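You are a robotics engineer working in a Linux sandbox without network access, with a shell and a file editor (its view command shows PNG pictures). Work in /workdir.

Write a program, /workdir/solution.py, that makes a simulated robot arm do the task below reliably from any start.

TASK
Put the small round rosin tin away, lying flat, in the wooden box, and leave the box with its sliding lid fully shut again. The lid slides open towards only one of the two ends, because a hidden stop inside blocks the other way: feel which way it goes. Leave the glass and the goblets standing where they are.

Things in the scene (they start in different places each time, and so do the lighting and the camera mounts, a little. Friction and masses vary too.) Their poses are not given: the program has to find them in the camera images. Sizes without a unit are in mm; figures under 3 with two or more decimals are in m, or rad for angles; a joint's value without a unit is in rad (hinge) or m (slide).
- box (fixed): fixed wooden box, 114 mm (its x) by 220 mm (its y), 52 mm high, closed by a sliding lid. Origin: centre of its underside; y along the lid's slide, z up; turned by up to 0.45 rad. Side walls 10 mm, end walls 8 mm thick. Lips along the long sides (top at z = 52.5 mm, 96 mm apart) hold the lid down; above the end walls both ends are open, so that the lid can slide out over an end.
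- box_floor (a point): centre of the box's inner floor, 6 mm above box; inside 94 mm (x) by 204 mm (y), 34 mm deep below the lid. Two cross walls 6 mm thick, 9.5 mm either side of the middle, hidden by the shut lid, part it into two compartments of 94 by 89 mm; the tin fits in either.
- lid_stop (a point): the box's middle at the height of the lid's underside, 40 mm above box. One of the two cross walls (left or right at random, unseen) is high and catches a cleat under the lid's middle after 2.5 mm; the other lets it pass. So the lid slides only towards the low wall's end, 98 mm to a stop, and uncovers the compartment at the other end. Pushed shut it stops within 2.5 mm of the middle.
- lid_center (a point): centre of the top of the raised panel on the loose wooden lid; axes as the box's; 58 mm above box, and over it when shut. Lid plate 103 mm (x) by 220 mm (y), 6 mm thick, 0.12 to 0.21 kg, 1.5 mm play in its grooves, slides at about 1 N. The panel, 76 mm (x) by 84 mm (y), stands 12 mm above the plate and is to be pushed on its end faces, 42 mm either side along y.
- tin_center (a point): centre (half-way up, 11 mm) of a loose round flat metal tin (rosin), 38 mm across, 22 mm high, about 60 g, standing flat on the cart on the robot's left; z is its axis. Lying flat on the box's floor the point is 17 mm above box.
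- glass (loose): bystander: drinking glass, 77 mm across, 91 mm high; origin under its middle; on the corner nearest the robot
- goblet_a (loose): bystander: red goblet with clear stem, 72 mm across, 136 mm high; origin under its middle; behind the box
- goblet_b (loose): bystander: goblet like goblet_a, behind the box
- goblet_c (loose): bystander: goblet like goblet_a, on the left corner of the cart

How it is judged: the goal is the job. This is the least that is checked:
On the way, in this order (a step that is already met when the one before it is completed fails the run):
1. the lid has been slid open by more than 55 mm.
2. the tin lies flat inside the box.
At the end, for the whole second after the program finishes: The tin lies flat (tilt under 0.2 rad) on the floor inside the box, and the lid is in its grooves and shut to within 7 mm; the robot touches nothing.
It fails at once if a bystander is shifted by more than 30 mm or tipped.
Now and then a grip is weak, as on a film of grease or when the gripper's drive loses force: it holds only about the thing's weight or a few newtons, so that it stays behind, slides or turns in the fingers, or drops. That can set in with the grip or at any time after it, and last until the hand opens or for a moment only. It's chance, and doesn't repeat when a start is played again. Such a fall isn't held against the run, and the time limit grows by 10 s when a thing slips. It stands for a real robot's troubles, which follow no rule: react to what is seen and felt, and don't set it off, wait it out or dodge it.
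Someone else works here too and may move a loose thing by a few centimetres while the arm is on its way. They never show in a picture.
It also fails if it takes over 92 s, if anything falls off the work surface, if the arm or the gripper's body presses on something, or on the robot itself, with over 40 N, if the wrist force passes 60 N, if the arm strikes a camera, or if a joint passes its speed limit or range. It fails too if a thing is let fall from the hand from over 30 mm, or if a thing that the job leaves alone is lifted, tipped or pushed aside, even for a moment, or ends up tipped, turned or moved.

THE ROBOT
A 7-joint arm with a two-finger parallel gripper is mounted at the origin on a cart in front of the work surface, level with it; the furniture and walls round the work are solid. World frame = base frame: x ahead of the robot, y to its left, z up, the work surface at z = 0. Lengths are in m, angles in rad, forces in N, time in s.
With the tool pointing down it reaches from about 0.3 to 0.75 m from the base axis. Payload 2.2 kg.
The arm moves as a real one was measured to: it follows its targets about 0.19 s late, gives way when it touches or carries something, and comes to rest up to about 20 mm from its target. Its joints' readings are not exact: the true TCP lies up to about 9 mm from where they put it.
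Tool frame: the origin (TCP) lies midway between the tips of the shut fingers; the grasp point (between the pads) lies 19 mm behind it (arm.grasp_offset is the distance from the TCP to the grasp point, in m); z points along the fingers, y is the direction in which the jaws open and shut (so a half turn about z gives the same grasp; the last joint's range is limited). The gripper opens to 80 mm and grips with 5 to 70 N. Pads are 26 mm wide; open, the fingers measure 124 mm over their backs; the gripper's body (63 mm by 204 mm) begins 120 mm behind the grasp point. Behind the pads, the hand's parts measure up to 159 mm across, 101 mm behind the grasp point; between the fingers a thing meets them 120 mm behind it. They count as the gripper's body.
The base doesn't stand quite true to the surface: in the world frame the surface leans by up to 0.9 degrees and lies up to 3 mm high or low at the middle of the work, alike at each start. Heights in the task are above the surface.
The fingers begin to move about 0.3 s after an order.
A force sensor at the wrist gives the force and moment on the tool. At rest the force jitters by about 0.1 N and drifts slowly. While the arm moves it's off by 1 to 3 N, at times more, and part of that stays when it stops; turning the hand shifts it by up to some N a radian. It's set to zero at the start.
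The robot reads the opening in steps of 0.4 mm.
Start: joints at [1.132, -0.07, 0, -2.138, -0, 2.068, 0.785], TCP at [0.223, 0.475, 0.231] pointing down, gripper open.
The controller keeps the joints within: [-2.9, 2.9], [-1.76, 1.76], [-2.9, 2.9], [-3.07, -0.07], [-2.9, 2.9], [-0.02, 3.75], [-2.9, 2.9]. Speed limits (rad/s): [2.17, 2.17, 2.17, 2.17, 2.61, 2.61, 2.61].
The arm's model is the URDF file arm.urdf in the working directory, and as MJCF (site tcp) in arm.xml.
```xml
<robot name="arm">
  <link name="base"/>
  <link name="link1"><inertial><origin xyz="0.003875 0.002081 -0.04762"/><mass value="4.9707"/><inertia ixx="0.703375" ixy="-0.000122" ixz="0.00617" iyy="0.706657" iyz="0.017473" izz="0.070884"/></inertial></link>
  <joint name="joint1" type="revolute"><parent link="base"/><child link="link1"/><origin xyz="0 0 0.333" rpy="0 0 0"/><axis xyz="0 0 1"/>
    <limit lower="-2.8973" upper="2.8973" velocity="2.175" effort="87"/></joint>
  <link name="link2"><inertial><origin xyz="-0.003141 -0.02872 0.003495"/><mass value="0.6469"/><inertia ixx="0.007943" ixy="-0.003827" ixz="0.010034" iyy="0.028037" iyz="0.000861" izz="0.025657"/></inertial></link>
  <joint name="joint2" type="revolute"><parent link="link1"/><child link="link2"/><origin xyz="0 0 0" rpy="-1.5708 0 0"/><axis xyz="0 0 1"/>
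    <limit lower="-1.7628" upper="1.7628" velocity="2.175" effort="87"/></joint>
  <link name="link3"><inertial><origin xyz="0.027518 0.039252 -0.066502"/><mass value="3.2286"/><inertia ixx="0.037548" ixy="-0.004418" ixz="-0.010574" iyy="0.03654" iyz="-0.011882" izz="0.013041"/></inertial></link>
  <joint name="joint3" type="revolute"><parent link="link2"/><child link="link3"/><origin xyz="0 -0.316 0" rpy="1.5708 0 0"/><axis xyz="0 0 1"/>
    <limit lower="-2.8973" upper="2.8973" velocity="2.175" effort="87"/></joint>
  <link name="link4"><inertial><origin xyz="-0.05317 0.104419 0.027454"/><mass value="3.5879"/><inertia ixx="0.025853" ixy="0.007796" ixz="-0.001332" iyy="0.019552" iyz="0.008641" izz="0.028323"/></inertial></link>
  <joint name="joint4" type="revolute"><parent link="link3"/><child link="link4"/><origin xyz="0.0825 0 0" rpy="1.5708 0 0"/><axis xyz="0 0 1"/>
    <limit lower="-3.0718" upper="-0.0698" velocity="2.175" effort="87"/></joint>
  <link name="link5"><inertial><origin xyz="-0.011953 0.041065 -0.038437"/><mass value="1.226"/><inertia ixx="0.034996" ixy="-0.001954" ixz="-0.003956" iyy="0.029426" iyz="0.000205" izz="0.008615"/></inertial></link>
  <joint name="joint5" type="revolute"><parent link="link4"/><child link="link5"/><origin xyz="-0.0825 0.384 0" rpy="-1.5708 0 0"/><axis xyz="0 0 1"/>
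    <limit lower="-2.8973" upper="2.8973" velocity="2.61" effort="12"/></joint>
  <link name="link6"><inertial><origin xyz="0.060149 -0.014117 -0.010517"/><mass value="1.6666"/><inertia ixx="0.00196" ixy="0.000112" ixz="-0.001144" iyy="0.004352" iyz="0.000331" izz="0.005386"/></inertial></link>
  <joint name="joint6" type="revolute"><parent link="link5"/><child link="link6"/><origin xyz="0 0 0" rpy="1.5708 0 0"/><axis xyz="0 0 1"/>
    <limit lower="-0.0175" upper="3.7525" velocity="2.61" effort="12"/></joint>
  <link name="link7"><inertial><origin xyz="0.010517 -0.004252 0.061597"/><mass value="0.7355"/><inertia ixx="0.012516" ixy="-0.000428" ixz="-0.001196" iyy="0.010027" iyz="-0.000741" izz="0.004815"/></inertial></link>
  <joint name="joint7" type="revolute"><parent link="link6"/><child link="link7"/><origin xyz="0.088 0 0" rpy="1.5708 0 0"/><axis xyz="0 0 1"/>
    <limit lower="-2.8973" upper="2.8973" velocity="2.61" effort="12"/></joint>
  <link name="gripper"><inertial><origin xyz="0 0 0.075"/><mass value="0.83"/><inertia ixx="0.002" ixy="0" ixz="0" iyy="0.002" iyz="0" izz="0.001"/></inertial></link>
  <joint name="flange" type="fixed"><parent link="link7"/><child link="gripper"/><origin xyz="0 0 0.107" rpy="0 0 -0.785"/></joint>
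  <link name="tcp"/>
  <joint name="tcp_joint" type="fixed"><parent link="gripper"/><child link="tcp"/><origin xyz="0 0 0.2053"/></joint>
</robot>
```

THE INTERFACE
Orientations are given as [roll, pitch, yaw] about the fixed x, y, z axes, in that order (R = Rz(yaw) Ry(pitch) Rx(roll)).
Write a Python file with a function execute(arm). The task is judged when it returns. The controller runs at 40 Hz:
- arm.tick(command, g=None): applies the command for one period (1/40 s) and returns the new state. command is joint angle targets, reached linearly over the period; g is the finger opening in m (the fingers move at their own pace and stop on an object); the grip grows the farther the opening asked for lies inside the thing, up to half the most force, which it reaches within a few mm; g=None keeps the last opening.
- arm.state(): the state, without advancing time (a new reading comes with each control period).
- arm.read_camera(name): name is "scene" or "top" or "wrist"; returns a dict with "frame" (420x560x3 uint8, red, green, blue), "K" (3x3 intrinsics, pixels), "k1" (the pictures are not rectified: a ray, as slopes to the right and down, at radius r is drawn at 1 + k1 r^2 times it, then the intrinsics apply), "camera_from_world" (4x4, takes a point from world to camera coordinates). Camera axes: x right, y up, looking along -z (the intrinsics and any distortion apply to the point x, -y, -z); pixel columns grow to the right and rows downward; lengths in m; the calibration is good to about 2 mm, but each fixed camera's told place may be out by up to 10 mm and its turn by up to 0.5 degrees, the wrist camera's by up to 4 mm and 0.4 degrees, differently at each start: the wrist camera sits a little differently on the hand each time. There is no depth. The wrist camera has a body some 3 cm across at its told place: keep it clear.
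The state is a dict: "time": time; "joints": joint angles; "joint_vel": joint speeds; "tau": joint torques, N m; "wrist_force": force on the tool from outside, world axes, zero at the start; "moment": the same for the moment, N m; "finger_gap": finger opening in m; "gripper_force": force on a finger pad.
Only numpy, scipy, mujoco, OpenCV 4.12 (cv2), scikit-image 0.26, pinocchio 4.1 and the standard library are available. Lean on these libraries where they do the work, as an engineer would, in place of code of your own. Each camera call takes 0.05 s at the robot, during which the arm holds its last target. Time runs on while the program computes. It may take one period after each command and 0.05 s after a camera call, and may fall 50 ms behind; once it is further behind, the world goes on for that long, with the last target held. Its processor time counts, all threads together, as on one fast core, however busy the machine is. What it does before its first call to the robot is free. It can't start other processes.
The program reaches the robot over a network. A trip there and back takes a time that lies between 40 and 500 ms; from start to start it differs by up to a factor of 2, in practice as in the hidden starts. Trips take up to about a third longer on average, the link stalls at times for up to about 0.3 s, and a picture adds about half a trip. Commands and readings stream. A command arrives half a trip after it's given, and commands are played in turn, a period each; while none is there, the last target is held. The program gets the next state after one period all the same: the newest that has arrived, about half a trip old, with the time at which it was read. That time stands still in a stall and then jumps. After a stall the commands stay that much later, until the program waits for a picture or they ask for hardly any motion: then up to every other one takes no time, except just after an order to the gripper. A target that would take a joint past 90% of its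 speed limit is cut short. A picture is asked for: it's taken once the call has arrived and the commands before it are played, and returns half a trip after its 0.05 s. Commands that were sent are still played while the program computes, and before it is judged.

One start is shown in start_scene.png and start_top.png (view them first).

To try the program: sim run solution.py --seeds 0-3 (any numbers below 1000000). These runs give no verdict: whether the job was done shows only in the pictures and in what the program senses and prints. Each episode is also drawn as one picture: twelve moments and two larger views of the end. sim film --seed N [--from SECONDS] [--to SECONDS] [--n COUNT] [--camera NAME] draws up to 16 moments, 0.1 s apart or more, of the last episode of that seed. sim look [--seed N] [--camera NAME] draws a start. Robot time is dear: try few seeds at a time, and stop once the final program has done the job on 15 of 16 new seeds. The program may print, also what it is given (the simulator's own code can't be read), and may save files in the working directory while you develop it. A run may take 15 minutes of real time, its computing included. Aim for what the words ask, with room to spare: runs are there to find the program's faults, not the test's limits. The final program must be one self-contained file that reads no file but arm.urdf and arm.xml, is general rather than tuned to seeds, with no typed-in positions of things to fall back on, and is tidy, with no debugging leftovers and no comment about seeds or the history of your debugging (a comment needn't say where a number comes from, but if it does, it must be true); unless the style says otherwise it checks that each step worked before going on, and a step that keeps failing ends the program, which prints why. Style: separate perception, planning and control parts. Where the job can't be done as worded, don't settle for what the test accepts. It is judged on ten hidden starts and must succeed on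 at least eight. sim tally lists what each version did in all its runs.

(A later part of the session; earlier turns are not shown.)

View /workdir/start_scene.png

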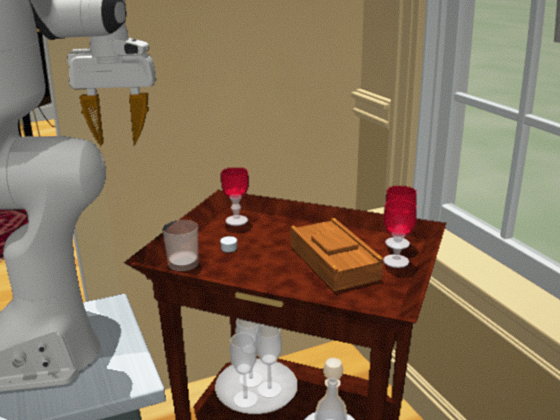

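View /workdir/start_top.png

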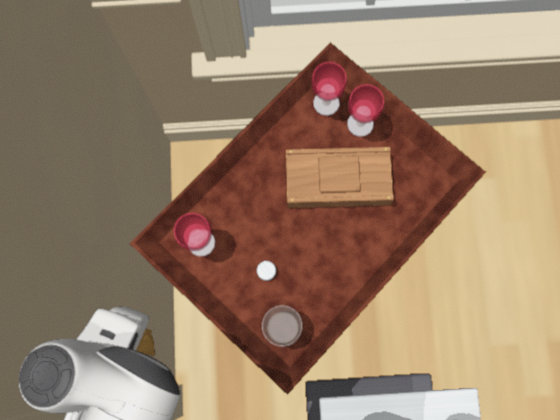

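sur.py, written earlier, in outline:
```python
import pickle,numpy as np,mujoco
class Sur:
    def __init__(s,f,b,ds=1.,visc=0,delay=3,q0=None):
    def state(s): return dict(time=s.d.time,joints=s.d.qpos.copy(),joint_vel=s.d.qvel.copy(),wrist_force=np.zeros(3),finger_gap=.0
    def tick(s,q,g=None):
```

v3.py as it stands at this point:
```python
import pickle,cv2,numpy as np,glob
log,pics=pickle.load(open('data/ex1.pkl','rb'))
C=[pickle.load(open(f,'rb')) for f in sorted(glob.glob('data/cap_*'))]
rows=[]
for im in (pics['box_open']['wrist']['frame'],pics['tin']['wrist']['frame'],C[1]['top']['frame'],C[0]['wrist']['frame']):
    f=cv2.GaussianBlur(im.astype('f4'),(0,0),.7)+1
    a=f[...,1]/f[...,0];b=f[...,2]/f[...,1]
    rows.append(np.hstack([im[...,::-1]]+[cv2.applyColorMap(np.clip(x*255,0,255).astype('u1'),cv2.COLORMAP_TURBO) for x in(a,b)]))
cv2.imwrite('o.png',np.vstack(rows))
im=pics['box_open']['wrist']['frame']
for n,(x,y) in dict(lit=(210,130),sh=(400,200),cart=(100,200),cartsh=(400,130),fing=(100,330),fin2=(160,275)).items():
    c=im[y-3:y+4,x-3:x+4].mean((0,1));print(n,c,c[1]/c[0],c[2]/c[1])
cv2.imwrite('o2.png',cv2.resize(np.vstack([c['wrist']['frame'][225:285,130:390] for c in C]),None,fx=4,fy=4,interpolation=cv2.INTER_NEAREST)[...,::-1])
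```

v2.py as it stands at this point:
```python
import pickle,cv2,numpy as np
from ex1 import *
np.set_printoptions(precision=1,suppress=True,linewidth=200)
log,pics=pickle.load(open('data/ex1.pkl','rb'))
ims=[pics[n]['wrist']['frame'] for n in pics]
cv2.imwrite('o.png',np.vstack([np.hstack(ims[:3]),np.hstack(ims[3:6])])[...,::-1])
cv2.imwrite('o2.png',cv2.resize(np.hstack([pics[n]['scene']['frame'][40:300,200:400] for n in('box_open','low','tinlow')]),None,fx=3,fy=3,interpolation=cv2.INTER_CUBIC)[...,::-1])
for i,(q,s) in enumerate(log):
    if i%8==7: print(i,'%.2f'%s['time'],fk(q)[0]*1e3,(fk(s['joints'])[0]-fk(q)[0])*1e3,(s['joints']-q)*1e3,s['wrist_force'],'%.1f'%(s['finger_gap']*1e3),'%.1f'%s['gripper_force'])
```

```bash
cd /workdir; cat > solution.py <<'E'
"""Put the rosin tin into the sliding-lid box and shut the lid again.

Perception  finds the things in the top camera and measures them with the wrist camera.
Planning    picks hand poses and routes that keep clear of the box and the glassware.
Control     tracks Cartesian moves with the soft arm and feels for contact.
The job     strings these together, checking each step.

Units are m, rad, N and s.
"""
from collections import deque
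from dataclasses import dataclass, replace
from itertools import product

import cv2
import mujoco
import numpy as np
from scipy.ndimage import map_coordinates
from scipy.optimize import least_squares
from scipy.spatial.transform import Rotation

cv2.setNumThreads(1)

UP = np.array([0.0, 0.0, 1.0])

# The box, in its own frame.
BOX_HALF = np.array([0.057, 0.110])
LIP_INNER, LIP_TOP = 0.048, 0.0525
FLOOR_TOP, WALL_TOP, PLATE_TOP, PANEL_TOP = 0.006, 0.040, 0.046, 0.058
PLATE_HALF = np.array([0.0515, 0.110])
PANEL_HALF = np.array([0.038, 0.042])
COMPARTMENT_Y = 0.0573
COMPARTMENT_HALF = np.array([0.047, 0.0447])
LID_TRAVEL = 0.098

TIN_RADIUS, TIN_HALF_HEIGHT = 0.019, 0.011
GLASS_RADIUS, GLASS_HEIGHT = 0.0385, 0.091
GOBLET_RADIUS, GOBLET_HEIGHT = 0.036, 0.136

# The hand, in the tool frame.
FULL_OPENING = 0.080
TIP_HALF_WIDTH = 0.010
WRIST_CAMERA_AHEAD = 0.084


class StepFailed(Exception):
    """A step did not work; the message says why."""


def rot_z(angle):
    return Rotation.from_euler("z", angle).as_matrix()


def pointing_down(yaw, pitch=0.0):
    """Tool orientation with its x axis at `yaw`, pitched about the jaw axis."""
    return Rotation.from_euler("xyz", [np.pi, pitch, yaw]).as_matrix()


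@dataclass
class Box:
    origin: np.ndarray
    yaw: float
    lid: float = 0.0  # how far the lid is slid along the box's y

    def to_world(self, points):
        return np.asarray(points, float) @ rot_z(self.yaw).T + self.origin

    def to_local(self, points):
        return (np.asarray(points, float) - self.origin) @ rot_z(self.yaw)

    @property
    def slide_axis(self):
        return rot_z(self.yaw)[:, 1]

    @property
    def compartment(self):
        """Middle of the floor of the compartment that the lid has uncovered (box frame)."""
        return np.array([0.0, -np.sign(self.lid) * COMPARTMENT_Y, FLOOR_TOP])

    def blocks(self):
        """Body, lips, lid plate and panel as (low corner, high corner) in the box frame."""
        x, y = BOX_HALF
        shift = np.array([0.0, self.lid])
        return np.array([
            [[-x, -y, 0.0], [x, y, WALL_TOP]],
            [[-x, -y, WALL_TOP], [-LIP_INNER, y, LIP_TOP]],
            [[LIP_INNER, -y, WALL_TOP], [x, y, LIP_TOP]],
            [[*(shift - PLATE_HALF), WALL_TOP], [*(shift + PLATE_HALF), PLATE_TOP]],
            [[*(shift - PANEL_HALF), PLATE_TOP], [*(shift + PANEL_HALF), PANEL_TOP]]])

    def is_over_compartment(self, point):
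        offset = self.to_local(point) - self.compartment
        return bool(np.all(np.abs(offset[:2]) < COMPARTMENT_HALF))

    def support_height(self, point):
        """World height of whatever lies under a point: cart, box floor, wall or lid."""
        if self.is_over_compartment(point):
            return self.origin[2] + FLOOR_TOP
        xy = self.to_local(point)[:2]
        tops = [hi[2] for lo, hi in self.blocks() if np.all((lo[:2] < xy) & (xy < hi[:2]))]
        return self.origin[2] + max(tops, default=0.0)


@dataclass
class Tin:
    centre: np.ndarray
    axis: np.ndarray

    @property
    def tilt(self):
        return float(np.arccos(min(1.0, abs(self.axis[2]))))

    @property
    def half_height(self):
        return TIN_HALF_HEIGHT * np.cos(self.tilt) + TIN_RADIUS * np.sin(self.tilt)


@dataclass
class Bystander:
    xy: np.ndarray
    radius: float
    height: float


# ======================================================================================
# Perception
# ======================================================================================

class View:
    """One picture with its calibration, and colour ratios that shadows hardly change."""

    def __init__(self, shot, shift=np.zeros(3)):
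        self.K, self.k1 = np.asarray(shot["K"], float), float(shot["k1"])
        pose = np.linalg.inv(shot["camera_from_world"])
        self.axes = pose[:3, :3] * [1, -1, -1]  # right, down, forward
        self.eye = pose[:3, 3] + self.axes @ shift
        smooth = cv2.GaussianBlur(shot["frame"].astype(np.float32), (0, 0), 0.7) + 1
        red, green, blue = cv2.split(smooth)
        self.green_red, self.blue_green = green / red, blue / green
        self.pale = (blue > 0.76 * red) & (green > 0.8 * red)
        self.pink = (self.blue_green > 1.05) & (self.green_red < 0.75)
        self.ochre = (self.blue_green < 0.54) & (self.green_red > 0.58)
        reddish = self.green_red[(self.green_red < 0.66) & (self.blue_green < 1.0)]
        self.cart_level = float(np.percentile(reddish, 40)) if reddish.size else 0.5

    def project(self, points):
        local = (points - self.eye) @ self.axes
        slopes = local[..., :2] / local[..., 2:]
        slopes = slopes * (1 + self.k1 * np.sum(slopes ** 2, axis=-1, keepdims=True))
        return slopes * np.diag(self.K)[:2] + self.K[:2, 2]

    def slopes(self, pixels):
        pixels = np.asarray(pixels, float).reshape(-1, 1, 2)
        return cv2.undistortPoints(pixels, self.K, np.array([self.k1, 0, 0, 0])).reshape(-1, 2)

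    def on_plane(self, pixels, height):
        """Where the pixels' rays meet the level plane at `height`."""
        slopes = self.slopes(pixels)
        rays = np.column_stack([slopes, np.ones(len(slopes))]) @ self.axes.T
        return self.eye + rays * ((height - self.eye[2]) / rays[:, 2:])

    def pixel_size(self, point):
        return (point - self.eye) @ self.axes[:, 2] / self.K[0, 0]

    def fingers(self):
        """Outlines of the fingers, which reach in from the wrist picture's lower edge."""
        rows = self.ochre.shape[0]
        return [c for c in outlines(self.ochre, 3000) if c[:, 1].max() == rows - 1]

    def hidden(self):
        """Mask of pixels on or beside the fingers or the picture's border."""
        mask = np.ones(self.ochre.shape, np.uint8)
        mask[1:-1, 1:-1] = 0
        cv2.drawContours(mask, self.fingers(), -1, 1, cv2.FILLED)
        return cv2.dilate(mask, np.ones((9, 9), np.uint8)) > 0


def outlines(mask, min_area):
    """Outer contours of a mask's blobs, largest first."""
    found, _ = cv2.findContours(mask.astype(np.uint8), cv2.RETR_EXTERNAL, cv2.CHAIN_APPROX_NONE)
    found = [c[:, 0] for c in found if cv2.contourArea(c) >= min_area]
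    return sorted(found, key=cv2.contourArea, reverse=True)


def filled(outline, shape):
    return cv2.fillPoly(np.zeros(shape, np.uint8), [outline], 1)


def sample(image, pixels, order=0):
    return map_coordinates(image, [pixels[..., 1], pixels[..., 0]], order=order, mode="nearest")


def things_on_cart(top):
    """Mask of everything inside the cart's outline that is not the cart's own red wood."""
    reddish = top.green_red < 1.2 * top.cart_level
    carts = outlines(reddish, 10000)
    if not carts:
        raise StepFailed("the top camera does not show the cart")
    inside = filled(cv2.convexHull(carts[0]), reddish.shape)
    inside = cv2.erode(inside, np.ones((7, 7), np.uint8)) > 0
    things = (inside & (~reddish | top.pink)).astype(np.uint8)
    return cv2.morphologyEx(things, cv2.MORPH_OPEN, np.ones((3, 3), np.uint8))


def spot_box(top):
    """Rough pose of the shut box: the blob on the cart that best matches its size."""
    options = []
    for outline in outlines(things_on_cart(top) & ~top.pale & ~top.pink, 2000):
        points = top.on_plane(outline, WALL_TOP)[:, :2].astype(np.float32)
        centre, (a, b), degrees = cv2.minAreaRect(points * 1000)
        yaw = np.radians(degrees) + (np.pi / 2 if a > b else 0.0)
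        misfit = np.abs(np.sort([a, b]) / 1000 - 2 * BOX_HALF).max()
        origin = np.array([*centre, 0.0]) / 1000
        options.append((misfit, Box(origin, (yaw + np.pi / 2) % np.pi - np.pi / 2)))
    misfit, box = min(options, key=lambda o: o[0], default=(np.inf, None))
    if misfit > 0.035:
        raise StepFailed("the top camera does not show the box")
    return box


def spot_bystanders(top, box):
    """The glass and the goblets: the large discs on the cart, apart from the box."""
    mask = np.zeros(top.pale.shape, np.uint8)
    for outline in outlines(things_on_cart(top), 300):
        mask |= filled(outline, mask.shape)
    mask[cv2.dilate(box_silhouette(top, box), np.ones((11, 11), np.uint8)) > 0] = 0
    found = []
    while True:
        _, radius, _, pixel = cv2.minMaxLoc(cv2.distanceTransform(mask, cv2.DIST_L2, 5))
        if radius * top.pixel_size(box.origin) < 0.028:
            return found
        disc = cv2.circle(np.zeros_like(mask), pixel, int(1.3 * radius), 1, cv2.FILLED) > 0
        if top.pink[disc].mean() > 0.1:
            found.append(Bystander(top.on_plane(pixel, 0.85 * GOBLET_HEIGHT)[0, :2],
                                   GOBLET_RADIUS, GOBLET_HEIGHT))
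        else:
            found.append(Bystander(top.on_plane(pixel, 0.7 * GLASS_HEIGHT)[0, :2],
                                   GLASS_RADIUS, GLASS_HEIGHT))
        mask[disc] = 0


def is_glassware(point, bystanders):
    return any(np.linalg.norm(point[:2] - b.xy) < b.radius for b in bystanders)


def spot_tin(top, bystanders):
    """Rough place of the tin: a small, pale, compact blob on the cart. None if there is none."""
    options = []
    for outline in outlines(things_on_cart(top) & top.pale, 60):
        pixel, radius = cv2.minEnclosingCircle(outline)
        point = top.on_plane(pixel, TIN_HALF_HEIGHT)[0]
        misfit = abs(radius * top.pixel_size(point) - 1.1 * TIN_RADIUS)
        compact = cv2.contourArea(outline) > 0.45 * np.pi * radius ** 2
        if compact and misfit < 0.006 and not is_glassware(point, bystanders):
            options.append((misfit, point))
    return min(options, key=lambda o: o[0], default=(None, None))[1]


def wrist_camera_shift(view, tcp, tool, gap):
    """How far the wrist camera sits from its told place, judged by the two open fingertips."""
    fingers = sorted(view.fingers(), key=lambda c: c[:, 0].mean())
    if len(fingers) != 2:
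        raise StepFailed("the wrist camera does not show both fingers")
    seen = []
    for outline, inward in zip(fingers, (1, -1)):
        top_row = outline[:, 1].min()
        beside_tip = outline[(outline[:, 1] > top_row + 1) & (outline[:, 1] < top_row + 9)]
        edge = [np.max(inward * beside_tip[beside_tip[:, 1] == row, 0])
                for row in np.unique(beside_tip[:, 1])]
        seen.append([inward * (np.mean(edge) + 0.5), top_row - 0.5])
    corners = tcp + np.array([[TIP_HALF_WIDTH, side * gap / 2, 0] for side in (-1, 1)]) @ tool.T
    told = (corners - view.eye) @ view.axes
    slopes = view.slopes(seen)

    def residual(shift):
        moved = told - shift
        miss = (moved[:, :2] / moved[:, 2:] - slopes) * view.K[0, 0]
        return np.r_[miss.ravel(), shift * [100, 100, 400]]

    shift = least_squares(residual, np.zeros(3), x_scale=0.001).x
    if np.linalg.norm(shift) > 0.009:
        raise StepFailed("the fingertips are not where the wrist camera should see them")
    return shift


CUBE_CORNERS = np.array(list(product((0.0, 1.0), repeat=3)))
CUBE_EDGES = np.array([(a, b) for a in CUBE_CORNERS for b in CUBE_CORNERS
                       if np.all(b >= a) and np.sum(b - a) == 1])


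def box_silhouette(view, box):
    mask = np.zeros(view.pale.shape, np.uint8)
    for lo, hi in box.blocks():
        pixels = view.project(box.to_world(lo + CUBE_CORNERS * (hi - lo)))
        cv2.fillConvexPoly(mask, cv2.convexHull(np.round(16 * pixels).astype(np.int32)), 1, shift=4)
    return mask


def box_edge_points(box, nudge=0.0):
    """World points strung along every edge of the box's blocks."""
    along = np.linspace(0.08, 0.92, 14)[:, None, None] + nudge
    unit = (CUBE_EDGES[:, 0] + along * (CUBE_EDGES[:, 1] - CUBE_EDGES[:, 0])).reshape(-1, 3)
    return box.to_world(np.vstack([lo + unit * (hi - lo) for lo, hi in box.blocks()]))


def measure_box(view, guess):
    """Fit the outline of the box and its lid to the edges between light and red wood."""
    wood = np.clip((view.green_red / view.cart_level - 1.15) / 0.25, 0, 1)
    hidden = view.hidden().astype(np.uint8)

    def as_box(x):
        return Box(x[:3], x[3], x[4])

    start = np.r_[guess.origin, guess.yaw, guess.lid]
    x = start
    for reach in (36, 16, 6, 4):
        box = as_box(x)
        pixels = view.project(box_edge_points(box))
        tangents = view.project(box_edge_points(box, 0.01)) - pixels
        normals = tangents[:, ::-1] * [1, -1] / np.linalg.norm(tangents, axis=1, keepdims=True)
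        silhouette = box_silhouette(view, box).astype(np.float32)
        contrast = (sample(silhouette, pixels - 1.5 * normals, 1)
                    - sample(silhouette, pixels + 1.5 * normals, 1))
        chosen = np.flatnonzero((np.abs(contrast) > 0.8) & (sample(hidden, pixels) == 0))
        normals = normals[chosen] * np.sign(contrast[chosen])[:, None]
        steps = np.arange(-reach, reach + 0.1, 0.25)
        probes = pixels[chosen, None] + steps[:, None] * normals[:, None]
        drop = (sample(wood, probes - normals[:, None], 1)
                - sample(wood, probes + normals[:, None], 1)) * (sample(hidden, probes) == 0)
        clear = drop.max(axis=1, initial=0) > 0.4
        if clear.sum() < 30:
            raise StepFailed("the wrist camera does not show the box's outline")
        edges = probes[np.arange(len(chosen)), drop.argmax(axis=1)][clear]
        chosen, normals = chosen[clear], normals[clear]

        def residual(x):
            miss = view.project(box_edge_points(as_box(x))[chosen]) - edges
            return np.r_[np.sum(miss * normals, axis=1), (x - start) * [20, 20, 50, 2, 5]]

        fit = least_squares(residual, x, loss="soft_l1", f_scale=0.7, x_scale=0.001, max_nfev=15)
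        x = fit.x
    if np.mean(np.abs(fit.fun[:-5]) < 1.5) * clear.mean() < 0.6:
        raise StepFailed("the box's outline does not match the picture")
    return as_box(x)


CIRCLE = np.array([[np.cos(a), np.sin(a)] for a in np.linspace(0, 2 * np.pi, 32, endpoint=False)])
TIN_RIMS = np.array([[*(TIN_RADIUS * point), z] for point in CIRCLE
                     for z in (-TIN_HALF_HEIGHT, TIN_HALF_HEIGHT)])


def fit_tin(view, outline, hidden, guess, resting_on=None):
    """Fit a cylinder to a blob's extent in each direction. Returns (rms in pixels, Tin).

    `resting_on` gives the height of the support under a point, if the tin is lying somewhere.
    """
    reaches = outline @ CIRCLE.T
    visible = sample(hidden, outline[reaches.argmax(axis=0)]) == 0
    if visible.sum() < 14:
        return np.inf, None
    extents, directions = reaches.max(axis=0)[visible], CIRCLE[visible]

    def as_tin(x):
        turn = cv2.Rodrigues(np.array([x[3], x[4], 0.0]))[0]
        return Tin(x[:3], turn[:, 2]), TIN_RIMS @ turn.T + x[:3]

    def residual(x):
        tin, rims = as_tin(x)
        miss = (view.project(rims) @ directions.T).max(axis=0) - extents
        height = guess[2] if resting_on is None else resting_on(tin.centre) + tin.half_height
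        return np.r_[miss, 150 * (x[2] - height), 1.5 * np.sin(2 * tin.tilt)]

    centre = view.on_plane(outline.mean(axis=0), guess[2])[0]
    best = None
    for lean in [np.zeros(2), *(1.1 * CIRCLE[::8])]:
        fit = least_squares(residual, np.r_[centre, lean], x_scale=[0.001] * 3 + [0.05] * 2,
                            loss="soft_l1", ftol=1e-3, max_nfev=15)
        if best is None or fit.cost < best.cost:
            best = fit
        rms = np.sqrt(np.mean(best.fun[:-2] ** 2))
        if rms < 0.5 and as_tin(best.x)[0].tilt < 0.1:
            break
    return rms, as_tin(best.x)[0]


def measure_tin(view, guess, bystanders, resting_on=None):
    """The tin in the wrist picture, looked for nearest to `guess` first. None if not seen."""
    expected = view.project(guess)
    area = np.pi * (TIN_RADIUS / view.pixel_size(guess)) ** 2
    hidden = view.hidden().astype(np.uint8)
    blobs = [c for c in outlines(view.pale, 0.3 * area) if cv2.contourArea(c) < 2.6 * area]
    for outline in sorted(blobs, key=lambda c: np.linalg.norm(c.mean(axis=0) - expected))[:3]:
        below = view.on_plane(outline.mean(axis=0), TIN_HALF_HEIGHT)[0]
        if resting_on is not None and is_glassware(below, bystanders):
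            continue
        rms, tin = fit_tin(view, outline, hidden, guess, resting_on)
        if rms < 1.5:
            support = guess[2] if resting_on is None else resting_on(tin.centre) + tin.half_height
            if abs(tin.centre[2] - support) < 0.045:
                return tin
    return None


# ======================================================================================
# Planning
# ======================================================================================

class Kinematics:
    """Forward and inverse kinematics, with joint 3 kept where it starts."""

    FREE = [0, 1, 3, 4, 5, 6]

    def __init__(self):
        self.model = mujoco.MjModel.from_xml_path("arm.xml")
        self.data = mujoco.MjData(self.model)
        self.site = self.model.site("tcp").id
        self.hand = self.model.body("gripper").id

    def forward(self, joints):
        self.data.qpos[:] = joints
        mujoco.mj_kinematics(self.model, self.data)
        mujoco.mj_comPos(self.model, self.data)
        return (self.data.site_xpos[self.site].copy(),
                self.data.site_xmat[self.site].reshape(3, 3).copy())

    def flange_jacobian(self, joints):
        self.forward(joints)
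        jac = np.zeros((6, 7))
        mujoco.mj_jacBody(self.model, self.data, jac[:3], jac[3:], self.hand)
        return jac

    def inverse(self, position, tool, seed):
        joints, jac = seed.copy(), np.zeros((6, 7))
        low, high = self.model.jnt_range.T
        for _ in range(30):
            at, axes = self.forward(joints)
            error = np.r_[position - at, Rotation.from_matrix(tool @ axes.T).as_rotvec()]
            if np.abs(error).max() < 1e-5:
                if np.all((joints > low + 0.05) & (joints < high - 0.05)):
                    return joints
                break
            mujoco.mj_jacSite(self.model, self.data, jac[:3], jac[3:], self.site)
            step = np.linalg.lstsq(jac[:, self.FREE], error, rcond=1e-3)[0]
            joints[self.FREE] += step / max(1.0, np.abs(step).max() / 0.4)
        raise StepFailed(f"the arm cannot reach {np.round(position, 3)}")


def hand_points(opening):
    """Points on the hand's outer edges, in the tool frame."""
    sections = [(0.000, 0.011, opening / 2 + 0.004), (0.020, 0.013, opening / 2 + 0.012),
                (0.040, 0.014, opening / 2 + 0.020), (0.070, 0.016, opening / 2 + 0.030),
                (0.120, 0.020, opening / 2 + 0.040), (0.139, 0.032, 0.102)]
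    points = [[x * half_x, y * half_y, -back] for back, half_x, half_y in sections
              for x in (-1, 0, 1) for y in (-1, 1)]
    points += [[x, y, -0.139] for x in (-0.032, 0.032) for y in (-0.05, 0.0, 0.05)]
    return np.array(points + [[WRIST_CAMERA_AHEAD + 0.015, 0.012, -0.168]])


def clearance(points, box, bystanders):
    """Least distance from the points to the glassware and to the box (negative inside)."""
    gaps = [np.maximum(np.linalg.norm(points[:, :2] - b.xy, axis=1) - b.radius,
                       points[:, 2] - b.height).min() - 0.01 for b in bystanders]
    local = box.to_local(points)
    solid = np.min([np.maximum(lo - local, local - hi).max(axis=1) for lo, hi in box.blocks()], 0)
    hollow = (COMPARTMENT_HALF - np.abs(local - box.compartment)[:, :2]).min(axis=1)
    return min(*gaps, np.maximum(solid, hollow).min(), np.inf)


@dataclass
class Grasp:
    tcp: np.ndarray
    yaw: float
    opening: float


def grasp_point(tin):
    """The pads must cover the tin's middle, so the fingertips go a little below it."""
    return tin.centre - 0.006 * UP


def plan_grasp(tin, box, bystanders, preferred_yaw):
    """Grip across a level diameter, at the yaw and opening that leave the most room."""
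    tcp = grasp_point(tin)
    outward = np.arctan2(tcp[1], tcp[0])
    if tin.tilt < 0.35:
        yaws = outward + np.linspace(-1.6, 1.6, 33)
    else:
        lean = np.arctan2(tin.axis[1], tin.axis[0])
        yaws = [y for y in lean + np.pi * np.arange(-2, 3) if abs(y - outward) < 1.9]

    def merit(grasp):
        points = tcp + hand_points(grasp.opening) @ pointing_down(grasp.yaw).T
        room = min(clearance(points, box, bystanders), 0.045)
        return (room + 2 * min(room - 0.008, 0) + 0.6 * grasp.opening
                - 0.006 * abs(grasp.yaw - preferred_yaw))

    return max((Grasp(tcp, y, o) for y in yaws for o in (FULL_OPENING, 0.062, 0.048)), key=merit)


def travel_height(start, goal, box, bystanders):
    """Fingertip height at which the way from start to goal passes over all that is near it."""
    way = np.linspace(start, goal, 20)
    height = box.origin[2] + PANEL_TOP + 0.025
    for b in bystanders:
        if np.linalg.norm(way[:, :2] - b.xy, axis=1).min() < b.radius + 0.065:
            height = max(height, box.origin[2] + b.height + 0.03)
    return height


def viewing_pose(point, yaw, height):
    """TCP pose at `height` over a point from which the wrist camera sees it clear of the fingers."""
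    return point + height * UP - 0.05 * rot_z(yaw)[:, 0], pointing_down(yaw)


def push_start(box, direction):
    """Where the shut fingertips meet the plate, behind the panel, for a push along +-y."""
    behind = PANEL_HALF[1] + TIP_HALF_WIDTH + PUSH_RUN_UP
    return box.to_world([0.0, box.lid - direction * behind, PLATE_TOP])


PUSH_RUN_UP = 0.014


# ======================================================================================
# Control
# ======================================================================================

class Controller:
    """Cartesian moves for an arm that acts like a spring with dry friction in its joints.

    The joint targets are offset by the stretch that the spring needs to overcome friction
    and to carry a slowly learnt bias load.
    """

    PERIOD = 1 / 40
    JOINT_STIFFNESS = np.diag([40.0, 30, 50, 25, 35, 25, 10])
    FLANGE_STIFFNESS = np.diag([400.0, 400, 400, 15, 15, 15])
    FRICTION = np.array([0.6, 0.8, 0.0, 0.75, 0.3, 0.5, 0.22])
    MAX_BIAS = np.array([2.0, 5, 2, 4, 1, 1.5, 0.6])
    LEARNING_RATE = 1.6
    COLLISION_FORCE = 22.0

    def __init__(self, arm):
        self.arm, self.kinematics = arm, Kinematics()
        self.state = arm.state()
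        self.joints = np.array(self.state["joints"], float)
        self.position, self.tool = self.kinematics.forward(self.joints)
        self.recent = deque([self.joints], maxlen=22)
        self.forces = deque([np.zeros(3)], maxlen=6)
        self.bias, self.heading = np.zeros(7), np.zeros(7)
        self.opening = FULL_OPENING

    @property
    def tcp(self):
        return self.kinematics.forward(self.state["joints"])[0]

    @property
    def gap(self):
        return self.state["finger_gap"]

    def tick(self, position=None, tool=None, learn=True):
        """Advance one period towards a pose (the last one by default)."""
        if position is not None:
            self.position, self.tool = position, self.tool if tool is None else tool
        joints = self.kinematics.inverse(self.position, self.tool, self.joints)
        self.heading = np.clip(self.heading + (joints - self.joints) / 0.001, -1, 1)
        self.joints = joints
        self.recent.append(joints)
        jac = self.kinematics.flange_jacobian(joints)
        stiffness = self.JOINT_STIFFNESS + jac.T @ self.FLANGE_STIFFNESS @ jac
        if learn:
            self._learn(stiffness)
        stretch = np.linalg.solve(stiffness, self.bias + self.FRICTION * self.heading)
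        self.state = self.arm.tick(joints + stretch, self.opening)
        self.forces.append(np.array(self.state["wrist_force"], float))

    def _learn(self, stiffness):
        """Integrate the distance from the recent path, which the arm's lag does not affect."""
        errors = np.array(self.recent) - self.state["joints"]
        error = errors[np.argmin(np.sum(errors @ stiffness * errors, axis=1))]
        calm = 1 / (1 + (np.abs(self.state["joint_vel"]).max() / 0.25) ** 4)
        self.bias += calm * self.LEARNING_RATE * self.PERIOD * stiffness @ error
        self.bias = np.clip(self.bias, -self.MAX_BIAS, self.MAX_BIAS)

    def wait(self, seconds, learn=True):
        for _ in range(round(seconds / self.PERIOD)):
            self.tick(learn=learn)

    def settle(self, tolerance=0.002, timeout=1.6, watch=None):
        """Wait until the arm is at rest near its target."""
        for count in range(round(timeout / self.PERIOD)):
            self.tick()
            if watch:
                watch()
            if (count >= 10 and np.abs(self.state["joint_vel"]).max() < 0.025
                    and np.linalg.norm(self.tcp - self.position) < tolerance):
                return

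    def move(self, *waypoints, tool=None, speed=0.25, watch=None):
        """Go through the waypoints in smooth legs that overlap a little, turning on the way."""
        start, start_tool = self.position, self.tool
        turn = Rotation.from_matrix((start_tool if tool is None else tool) @ start_tool.T).as_rotvec()
        legs = np.diff([start, *waypoints], axis=0)
        lengths = np.linalg.norm(legs, axis=1)
        spans = np.maximum(lengths / speed, 0.2 + 2.2 * np.sqrt(lengths))
        turning = int(np.argmax(np.linalg.norm(legs[:, :2], axis=1)))
        spans[turning] = max(spans[turning], 0.3 + np.linalg.norm(turn) / 1.1)
        overlaps = 0.35 * np.minimum(spans[:-1], spans[1:])
        starts = np.r_[0.0, np.cumsum(spans[:-1] - overlaps)]
        for count in range(1, int(np.ceil((starts[-1] + spans[-1]) / self.PERIOD)) + 1):
            u = np.clip((count * self.PERIOD - starts) / spans, 0, 1)
            share = u ** 3 * (10 - 15 * u + 6 * u ** 2)
            self.tick(start + share @ legs,
                      Rotation.from_rotvec(share[turning] * turn).as_matrix() @ start_tool)
            if np.linalg.norm(np.mean(self.forces, axis=0)) > self.COLLISION_FORCE:
                self.yield_to_contact()
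                raise StepFailed("the hand ran into something")
            if watch:
                watch()

    def feel(self, direction, distance, speed, force, fast=(0.0, 0.0), watch=None):
        """Move along a direction until something resists with `force`.

        Returns the TCP at the contact, or None if the whole distance was free. Between the two
        distances in `fast` the way is expected to be free, and the speed is doubled.
        """
        start, rest = self.position, np.mean(self.forces, axis=0)
        done, pace, idle = 0.0, 0.0, 0
        while idle < 16:
            wanted = speed * (2 if fast[0] < done < fast[1] else 1)
            pace += np.clip(wanted - pace, -0.2 * self.PERIOD, 0.2 * self.PERIOD)
            done = min(distance, done + pace * self.PERIOD)
            idle += done == distance
            load = np.array(self.forces)[-3:] - rest
            if (-load @ direction).min() > force or np.linalg.norm(load, axis=1).min() > 15:
                contact = self.tcp
                self.position = start + direction * ((contact - start) @ direction)
                self._forget_path()
                return contact
            self.tick(start + done * direction, learn=np.linalg.norm(load[-1]) < 2.0)
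            if watch:
                watch()
        return None

    def yield_to_contact(self):
        """Make the place where the arm is its target."""
        self.position = self.tcp
        self._forget_path()

    def _forget_path(self):
        self.wait(0.25, learn=False)

    def set_fingers(self, opening, timeout=1.8):
        """Order an opening and wait until the fingers get there or stop on something."""
        self.opening = opening
        gaps = deque(maxlen=5)
        for count in range(round(timeout / self.PERIOD)):
            self.tick(learn=False)
            gaps.append(self.gap)
            gripping = self.state["gripper_force"] > 3 and opening < self.gap
            if abs(self.gap - opening) < 0.0015 or (count > 16 and gripping and np.ptp(gaps) < 5e-4):
                return

    def picture(self, camera):
        shot = self.arm.read_camera(camera)
        self.state = self.arm.state()
        return shot


# ======================================================================================
# The job
# ======================================================================================

class TinLost(StepFailed):
    """The tin is no longer between the fingers."""


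class Job:
    TOUCH_FORCE, STOP_FORCE = 2.5, 6.0
    GRIP_OPENING, RELEASE_OPENING = 0.022, 0.045
    OPEN_ENOUGH, SHUT_ENOUGH = 0.090, 0.005
    FLAT = 0.2

    def __init__(self, arm):
        self.robot = Controller(arm)
        self.home = self.robot.position, self.robot.tool
        self.camera_shift = np.zeros(3)
        self.box, self.bystanders = None, []
        self.tin = None  # latest idea of where the tin is
        self.free_spot = None  # where the tin stood on the cart

    def run(self):
        self.attempt("find the things", self.survey)
        self.attempt("measure the box", self.calibrate)
        self.attempt("open the lid", self.open_lid)
        self.attempt("put the tin in", self.stow_tin, tries=6)
        self.attempt("shut the lid", self.shut_lid)
        self.say("done: the tin lies in the box and the lid is shut")

    def attempt(self, name, step, tries=3):
        for _ in range(tries):
            try:
                return step()
            except StepFailed as failure:
                reason = str(failure)
                self.say(f"{name}: {reason}")
        raise StepFailed(f"could not {name} in {tries} tries: {reason}")

    def say(self, text):
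        print(f"[{self.robot.state['time']:5.1f} s] {text}")

    # ---- moving and looking ----------------------------------------------------------

    def travel(self, goal, tool, watch=None):
        """Up, across and down to a pose, passing over the box and any glassware on the way."""
        start = self.robot.position
        height = travel_height(start, goal, self.box, self.bystanders)
        way = [goal]
        if np.linalg.norm((goal - start)[:2]) > 0.015:
            way = [np.r_[p[:2], height] for p in (start, goal) if p[2] < height - 0.002] + way
        self.robot.move(*way, tool=tool, watch=watch)

    def rise(self, height, watch=None):
        """Straight up to `height` over the cart, unless the hand is higher already."""
        position = self.robot.position
        if position[2] < self.box.origin[2] + height:
            self.robot.move(np.r_[position[:2], self.box.origin[2] + height], watch=watch)

    def look(self):
        return View(self.robot.picture("wrist"), self.camera_shift)

    def survey(self):
        top = View(self.robot.picture("top"))
        self.box = spot_box(top)
        self.bystanders = spot_bystanders(top, self.box)
        self.free_spot = spot_tin(top, self.bystanders)
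        if self.free_spot is None:
            raise StepFailed("the top camera does not show the tin")
        self.tin = Tin(self.free_spot, UP)

    def go_over_box(self):
        middle = self.box.to_world([0.0, self.box.lid / 2, 0.0])
        self.travel(*viewing_pose(middle, self.box.yaw, 0.175))
        self.robot.settle(tolerance=0.02)

    def calibrate(self):
        """Correct the wrist camera's place, then measure the box relative to the hand."""
        self.go_over_box()
        shot = self.robot.picture("wrist")
        pose = self.robot.kinematics.forward(self.robot.state["joints"])
        self.camera_shift = wrist_camera_shift(View(shot), *pose, self.robot.gap)
        self.box = measure_box(View(shot, self.camera_shift), self.box)

    def inspect_box(self):
        self.go_over_box()
        self.box = measure_box(self.look(), self.box)

    # ---- the lid ---------------------------------------------------------------------

    def push_lid(self, direction, stop_at):
        """Push the panel along the box's +-y until the lid stops, and note how far it went."""
        robot, box = self.robot, self.box
        robot.opening = 0.0
        start = push_start(box, direction)
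        self.travel(start + 0.020 * UP, pointing_down(box.yaw + np.pi / 2))
        robot.settle(tolerance=0.004)
        robot.set_fingers(0.0)
        plate = robot.feel(-UP, 0.034, 0.025, self.TOUCH_FORCE)
        if plate is None or abs(plate[2] - start[2]) > 0.008:
            self.rise(PANEL_TOP + 0.025)
            raise StepFailed("the fingertips did not find the lid's plate")
        robot.move(np.r_[start[:2], plate[2] + 0.005])
        robot.settle(timeout=0.8)

        way = direction * box.slide_axis
        stroke = PUSH_RUN_UP + direction * (stop_at - box.lid)
        stop = robot.feel(way, stroke + 0.035, 0.032, self.STOP_FORCE,
                          fast=(PUSH_RUN_UP + 0.02, stroke - 0.01))
        pushed = (robot.tcp if stop is None else stop) @ way - start @ way - PUSH_RUN_UP
        lid = np.clip(box.lid + direction * max(pushed, 0.0), -LID_TRAVEL, LID_TRAVEL)
        self.box = replace(box, lid=lid)
        self.say(f"pushed the lid to {1000 * lid:+.0f} mm, {'no stop' if stop is None else 'stop'} felt")
        back = robot.position - 0.008 * way
        robot.move(back, np.r_[back[:2], box.origin[2] + PANEL_TOP + 0.025])

    def open_lid(self):
        """Try the end that uncovers the compartment nearer the tin; if it is blocked, the other."""
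        if abs(self.box.lid) > 0.015:
            directions = [np.sign(self.box.lid)]
        else:
            away = -np.copysign(1.0, self.box.to_local(self.tin.centre)[1])
            directions = [away, -away]
        for direction in directions:
            self.push_lid(direction, direction * LID_TRAVEL)
            if abs(self.box.lid) > 0.015:
                break
            self.box = replace(self.box, lid=0.0)
        self.robot.opening = FULL_OPENING
        self.inspect_box()
        if abs(self.box.lid) < self.OPEN_ENOUGH:
            raise StepFailed(f"the lid is open by only {1000 * abs(self.box.lid):.0f} mm")
        self.say(f"the lid is open: seen at {1000 * self.box.lid:+.1f} mm")

    def shut_lid(self):
        if abs(self.box.lid) > self.SHUT_ENOUGH:
            self.push_lid(-np.sign(self.box.lid), 0.0)
        self.inspect_box()
        if abs(self.box.lid) > self.SHUT_ENOUGH:
            raise StepFailed(f"the lid is still {1000 * abs(self.box.lid):.0f} mm open")
        self.say(f"the lid is shut: seen at {1000 * self.box.lid:+.1f} mm")

    # ---- the tin ---------------------------------------------------------------------

    def see_tin(self):
        tin = measure_tin(self.look(), self.tin.centre, self.bystanders, self.box.support_height)
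        self.tin = tin or self.tin
        return tin

    def is_stowed(self, tin):
        above_floor = self.box.to_local(tin.centre)[2] - FLOOR_TOP - TIN_HALF_HEIGHT
        return self.box.is_over_compartment(tin.centre) and tin.tilt < self.FLAT and above_floor < 0.012

    def find_tin(self):
        """Look where the tin should be; failing that, get out of the top camera's way and ask it."""
        self.robot.opening = FULL_OPENING
        for ask_top in (False, True):
            if ask_top:
                self.travel(*self.home)
                self.robot.settle(tolerance=0.02)
                spot = spot_tin(View(self.robot.picture("top")), self.bystanders)
                self.tin = Tin(self.box.to_world(self.box.compartment) if spot is None else spot, UP)
            centre = self.tin.centre
            if self.box.is_over_compartment(centre):
                centre, yaw = self.box.to_world(self.box.compartment), self.box.yaw
            else:
                yaw = plan_grasp(replace(self.tin, axis=UP), self.box, self.bystanders, self.box.yaw).yaw
            self.travel(*viewing_pose(centre, yaw, 0.115))
            self.robot.settle(tolerance=0.02)
            if self.see_tin():
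                return self.tin
        raise StepFailed("the tin is not to be seen")

    def hand_yaw(self):
        return np.arctan2(self.robot.tool[1, 0], self.robot.tool[0, 0])

    def pick_tin(self):
        """Close in on the tin, looking again at each stage in case it has been moved, and grip it."""
        robot = self.robot
        for _ in range(4):
            grasp = plan_grasp(self.tin, self.box, self.bystanders, self.hand_yaw())
            robot.opening = grasp.opening
            hover = self.tin.half_height + 0.022
            self.travel(grasp.tcp + hover * UP, pointing_down(grasp.yaw))
            robot.settle(tolerance=0.003)
            if self.see_tin() and np.linalg.norm((self.tin.centre - grasp.tcp)[:2]) > 0.008:
                self.say("the tin has moved")
                continue
            tcp = grasp_point(self.tin)
            robot.move(np.r_[tcp[:2], robot.position[2]])
            contact = robot.feel(-UP, robot.position[2] - tcp[2], 0.035, self.TOUCH_FORCE + 1)
            self.see_tin()
            off = (self.tin.centre - robot.tcp) @ robot.tool
            centred = abs(off[0]) < 0.005 and abs(off[1]) < grasp.opening / 2 - TIN_RADIUS
            if centred and (contact is None or contact[2] < tcp[2] + 0.005):
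                break
            self.say("the fingers are not round the tin")
            robot.move(robot.position + hover * UP)
        else:
            raise StepFailed("the fingers did not get round the tin")
        robot.set_fingers(self.GRIP_OPENING)
        robot.wait(0.1, learn=False)
        if abs(robot.gap - 2 * TIN_RADIUS) > 0.004 or robot.state["gripper_force"] < 12:
            reason = f"poor grip: {1000 * robot.gap:.0f} mm, {robot.state['gripper_force']:.0f} N"
            self.let_go(grasp.opening)
            raise StepFailed(reason)

    def watch_grip(self):
        if self.robot.gap < 2 * TIN_RADIUS - 0.007:
            raise TinLost("the tin slipped out of the fingers")

    def held_tin(self):
        """The tin as the wrist camera sees it between the fingers."""
        self.robot.settle(watch=self.watch_grip)
        expected = self.robot.tcp + 0.006 * UP
        tin = measure_tin(self.look(), expected, self.bystanders)
        self.watch_grip()
        if tin is None or np.linalg.norm(tin.centre - expected) > 0.02:
            return Tin(expected, self.tin.axis)
        return tin

    def let_go(self, opening):
        """Open the fingers and draw them straight up."""
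        self.robot.set_fingers(opening)
        self.rise(self.robot.position[2] - self.box.origin[2] + 0.05)

    def lower_until_contact(self, tin, height):
        """Lower the held tin on to a surface at `height`."""
        robot = self.robot
        drop = tin.centre[2] - tin.half_height - height
        expected = robot.tcp[2] - drop
        contact = robot.feel(-UP, drop + 0.02, 0.025, self.TOUCH_FORCE + 0.5,
                             fast=(0.0, drop - 0.02), watch=self.watch_grip)
        return contact is not None and contact[2] < expected + 0.008

    def lay_flat_on_cart(self, tin):
        """Set a tilted tin down with the hand pitched so that it falls on its face."""
        robot, yaw = self.robot, self.hand_yaw()
        lean = np.arctan(tin.axis @ rot_z(yaw)[:, 0] / (tin.axis[2] + 1e-9))
        spot = np.r_[self.free_spot[:2], self.box.origin[2] + 0.045]
        self.travel(spot, pointing_down(yaw, -np.clip(lean, -0.7, 0.7)), self.watch_grip)
        robot.settle(tolerance=0.004, watch=self.watch_grip)
        self.lower_until_contact(Tin(robot.tcp, tin.axis), self.box.origin[2])
        self.tin = Tin(np.r_[spot[:2], self.box.origin[2] + TIN_HALF_HEIGHT], UP)
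        self.let_go(0.06)

    def place_tin(self):
        """Carry the held tin over the side wall and stand it in the middle of the compartment."""
        robot, box = self.robot, self.box
        target = box.to_world(box.compartment)
        above = target + (PANEL_TOP + 0.016) * UP
        way = [np.r_[robot.position[:2], max(above[2], robot.position[2] + 0.025)], above]
        robot.move(*way, tool=pointing_down(box.yaw), speed=0.2, watch=self.watch_grip)
        tin = self.held_tin()
        if tin.tilt > 0.6:
            self.lay_flat_on_cart(tin)
            raise StepFailed(f"the tin was tilted by {tin.tilt:.1f} rad, so it was laid flat first")
        self.tin = Tin(target + TIN_HALF_HEIGHT * UP, UP)
        if not self.lower_until_contact(tin, target[2]):
            self.rise(PANEL_TOP + 0.02, self.watch_grip)
            self.lay_flat_on_cart(tin)
            raise StepFailed("the tin did not get down to the box's floor")
        self.let_go(self.RELEASE_OPENING)

    def stow_tin(self):
        if not self.is_stowed(self.find_tin()):
            self.pick_tin()
            try:
                self.place_tin()
            except TinLost as loss:
                self.say(str(loss))
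                below = self.robot.tcp
                self.tin = Tin(np.r_[below[:2], self.box.support_height(below) + TIN_HALF_HEIGHT], UP)
                self.robot.yield_to_contact()
                self.rise(PANEL_TOP + 0.025)
            if not self.is_stowed(self.find_tin()):
                raise StepFailed("the tin does not lie flat in the box")
        self.say(f"the tin lies in the box, tilted by {self.tin.tilt:.2f} rad")


def execute(arm):
    job = Job(arm)
    try:
        job.run()
    except StepFailed as failure:
        job.say(f"giving up: {failure}")
    job.robot.wait(0.3)
E
cat > t1.py <<'E'
import pickle,glob,time,numpy as np
from solution import *
np.set_printoptions(precision=4,suppress=True,linewidth=200)
kin=Kinematics()
for f in sorted(glob.glob('data/cap_*')):
    d=pickle.load(open(f,'rb'));t=time.time();top=View(d['top']);b=spot_box(top);by=spot_bystanders(top,b);tin=spot_tin(top,by)
    print(round(top.cart_level,2),b,tin,[(x.xy.round(3),x.height) for x in by],round(time.time()-t,2))
    try: print('  ',wrist_camera_shift(View(d['wrist']),*kin.forward(d['state']['joints']),.0804))
    except StepFailed as e: print(e)
log,pics=pickle.load(open('data/ex1.pkl','rb'))
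top=View(pics['start']['top']);b=spot_box(top);by=spot_bystanders(top,b);tin=spot_tin(top,by);print(b,tin)
for n in('box_open','tin','tinlow'):
    p=pics[n];sh=wrist_camera_shift(View(p['wrist']),*kin.forward(p['s']['joints']),p['s']['finger_gap']);print(sh)
for n in('box_open','box_shut','low'):
    t=time.time();v=View(pics[n]['wrist'],sh);bb=measure_box(v,b);print(v.cart_level,bb,time.time()-t)
for n in('start','box_open','tin','tinlow'):
    t=time.time();v=View(pics[n]['wrist'],sh);T=measure_tin(v,tin,by,bb.support_height);print(T,time.time()-t)
t=time.time();print(plan_grasp(T,bb,by,bb.yaw),time.time()-t)
from sur import Sur
for f,b_,dl in (([.83,.97,.58,.86,.5,.62,.31],[.17,-2.2,.5,1.8,0,.43,0],4),([.5,.7,.5,.6,.3,.4,.2],[.17,-2.2,.5,1.8,0,.43,0],7),([1.1,1.3,.7,1.2,.7,.8,.4],[.17,-2.2,.5,1.8,0,.43,0],5)):
    c=Controller(Sur(np.array(f),np.array(b_),1.08,np.array([1,.9,.2,1,.3,.46,.04]),dl))
    for p,y in (([.53,.12,.175],-.3),([.6,.19,.066],1.27),([.6,.19,.051],1.27),([.56,.05,.066],1.27),([.38,.24,.13],.4),([.42,.24,.04],.4),([.6,.18,.08],-.3)):
        c.move(np.array(p),tool=pointing_down(y));t=c.state['time'];c.settle();print('%.2f'%(c.state['time']-t),(1e3*(c.tcp-c.position)).round(1),end=' | ')
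    c.feel(-UP,.07,.025,3,fast=(0,.05));print((1e3*(c.tcp-c.position)).round(1))
E
python3 t1.py
```

```text
0.54 Box(origin=array([0.5708, 0.1489, 0.    ]), yaw=np.float64(-0.02209771230298685), lid=0.0) [0.4087 0.2425 0.011 ] [(array([0.28 , 0.235]), 0.091), (array([0.487, 0.406]), 0.136), (array([0.778, 0.112]), 0.136), (array([0.73 , 0.035]), 0.136)] 0.02
   [0.0027 0.0004 0.0012]
0.54 Box(origin=array([0.5762, 0.0933, 0.    ]), yaw=np.float64(-0.4081523402400178), lid=0.0) [0.4388 0.2449 0.011 ] [(array([0.297, 0.231]), 0.091), (array([0.508, 0.398]), 0.136), (array([0.794, 0.102]), 0.136), (array([0.734, 0.017]), 0.136)] 0.01
   [-0.0003 -0.0002 -0.0001]
0.55 Box(origin=array([0.5911, 0.0886, 0.    ]), yaw=np.float64(-0.44614792582828766), lid=0.0) [0.4286 0.2358 0.011 ] [(array([0.29 , 0.225]), 0.091), (array([0.495, 0.402]), 0.136), (array([0.791, 0.098]), 0.136), (array([0.738, 0.024]), 0.136)] 0.01
   [-0.0004 -0.0002  0.0003]
0.55 Box(origin=array([0.5599, 0.079 , 0.    ]), yaw=np.float64(-0.17995272433385345), lid=0.0) [0.4289 0.2564 0.011 ] [(array([0.295, 0.213]), 0.091), (array([0.492, 0.388]), 0.136), (array([0.787, 0.094]), 0.136), (array([0.738, 0.012]), 0.136)] 0.01
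   [0.0008 0.0018 0.0011]
0.53 Box(origin=array([0.5915, 0.1267, 0.    ]), yaw=np.float64(-0.323063411305605), lid=0.0) [0.4192 0.2618 0.011 ] [(array([0.287, 0.229]), 0.091), (array([0.496, 0.389]), 0.136), (array([0.781, 0.099]), 0.136), (array([0.724, 0.023]), 0.136)] 0.01
   [-0.0004  0.0053 -0.0005]
0.54 Box(origin=array([0.5901, 0.1096, 0.    ]), yaw=np.float64(-0.41779404865054026), lid=0.0) [0.4332 0.2296 0.011 ] [(array([0.287, 0.228]), 0.091), (array([0.483, 0.396]), 0.136), (array([0.772, 0.102]), 0.136), (array([0.717, 0.024]), 0.136)] 0.01
   [ 0.0003  0.0036 -0.0008]
Box(origin=array([0.5911, 0.0886, 0.    ]), yaw=np.float64(-0.44614792582828766), lid=0.0) [0.4286 0.2358 0.011 ]
[-0.0005 -0.0004  0.0005]
[-0.0004 -0.0005 -0.001 ]
[-0.0006 -0.0002  0.0001]
0.4624664783477783 Box(origin=array([0.591 , 0.0867, 0.0075]), yaw=np.float64(-0.44027302553524456), lid=np.float64(0.0004802857237446865)) 0.039742231369018555
0.46300801634788513 Box(origin=array([0.5909, 0.087 , 0.007 ]), yaw=np.float64(-0.44193095416129097), lid=np.float64(0.00022317547961325822)) 0.047986745834350586
0.4570513069629669 Box(origin=array([0.5903, 0.0868, 0.007 ]), yaw=np.float64(-0.44139653592903133), lid=np.float64(0.0006497684440794582)) 0.0462031364440918
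Tin(centre=array([0.4307, 0.2311, 0.0057]), axis=array([ 0.0215, -0.0332,  0.9992])) 0.012167215347290039
Tin(centre=array([0.43  , 0.2326, 0.0196]), axis=array([-0.1941, -0.0003,  0.981 ])) 0.06325602531433105
Tin(centre=array([0.4269, 0.236 , 0.0186]), axis=array([0.0923, 0.0354, 0.9951])) 0.012842655181884766
Tin(centre=array([0.4262, 0.236 , 0.0166]), axis=array([0.1001, 0.039 , 0.9942])) 0.04496884346008301
Grasp(tcp=array([0.4262, 0.236 , 0.0106]), yaw=np.float64(0.305665432831966), opening=0.08) 0.0199429988861084
1.60 [ 2.8  1.  -1.9] | 0.98 [-1.5  0.2  1.2] | 0.28 [-0.4  0.9 -1.1] | 0.42 [-0.3 -0.5  0.5] | 1.37 [-1.9  0.5 -0. ] | 1.60 [ 2.9  0.7 -1.8] | 1.07 [-1.5 -0.1  0.4] | [-0.1  0.8 -0.2]
1.60 [ 2.   0.8 -1.2] | 1.28 [-0.9  1.8  0.2] | 1.50 [-0.9 -0.4 -1.7] | 1.60 [-2.1  0.9  1.7] | 0.95 [-1.2  0.7 -1.2] | 1.60 [ 2.6  1.8 -1.6] | 1.60 [-1.6  1.1  0.3] | [-1.4 -0.4 -4. ]
0.70 [ 0.3  1.4 -1.3] | 0.38 [-1.2 -0.2  0.4] | 0.28 [0.4 1.3 0.6] | 0.50 [ 1.   1.  -0.5] | 1.60 [-2.  -0.2 -1.2] | 1.60 [1.7 0.5 1.2] | 0.90 [-1.3  0.3 -0.5] | [1.5 1.3 1. ]
```

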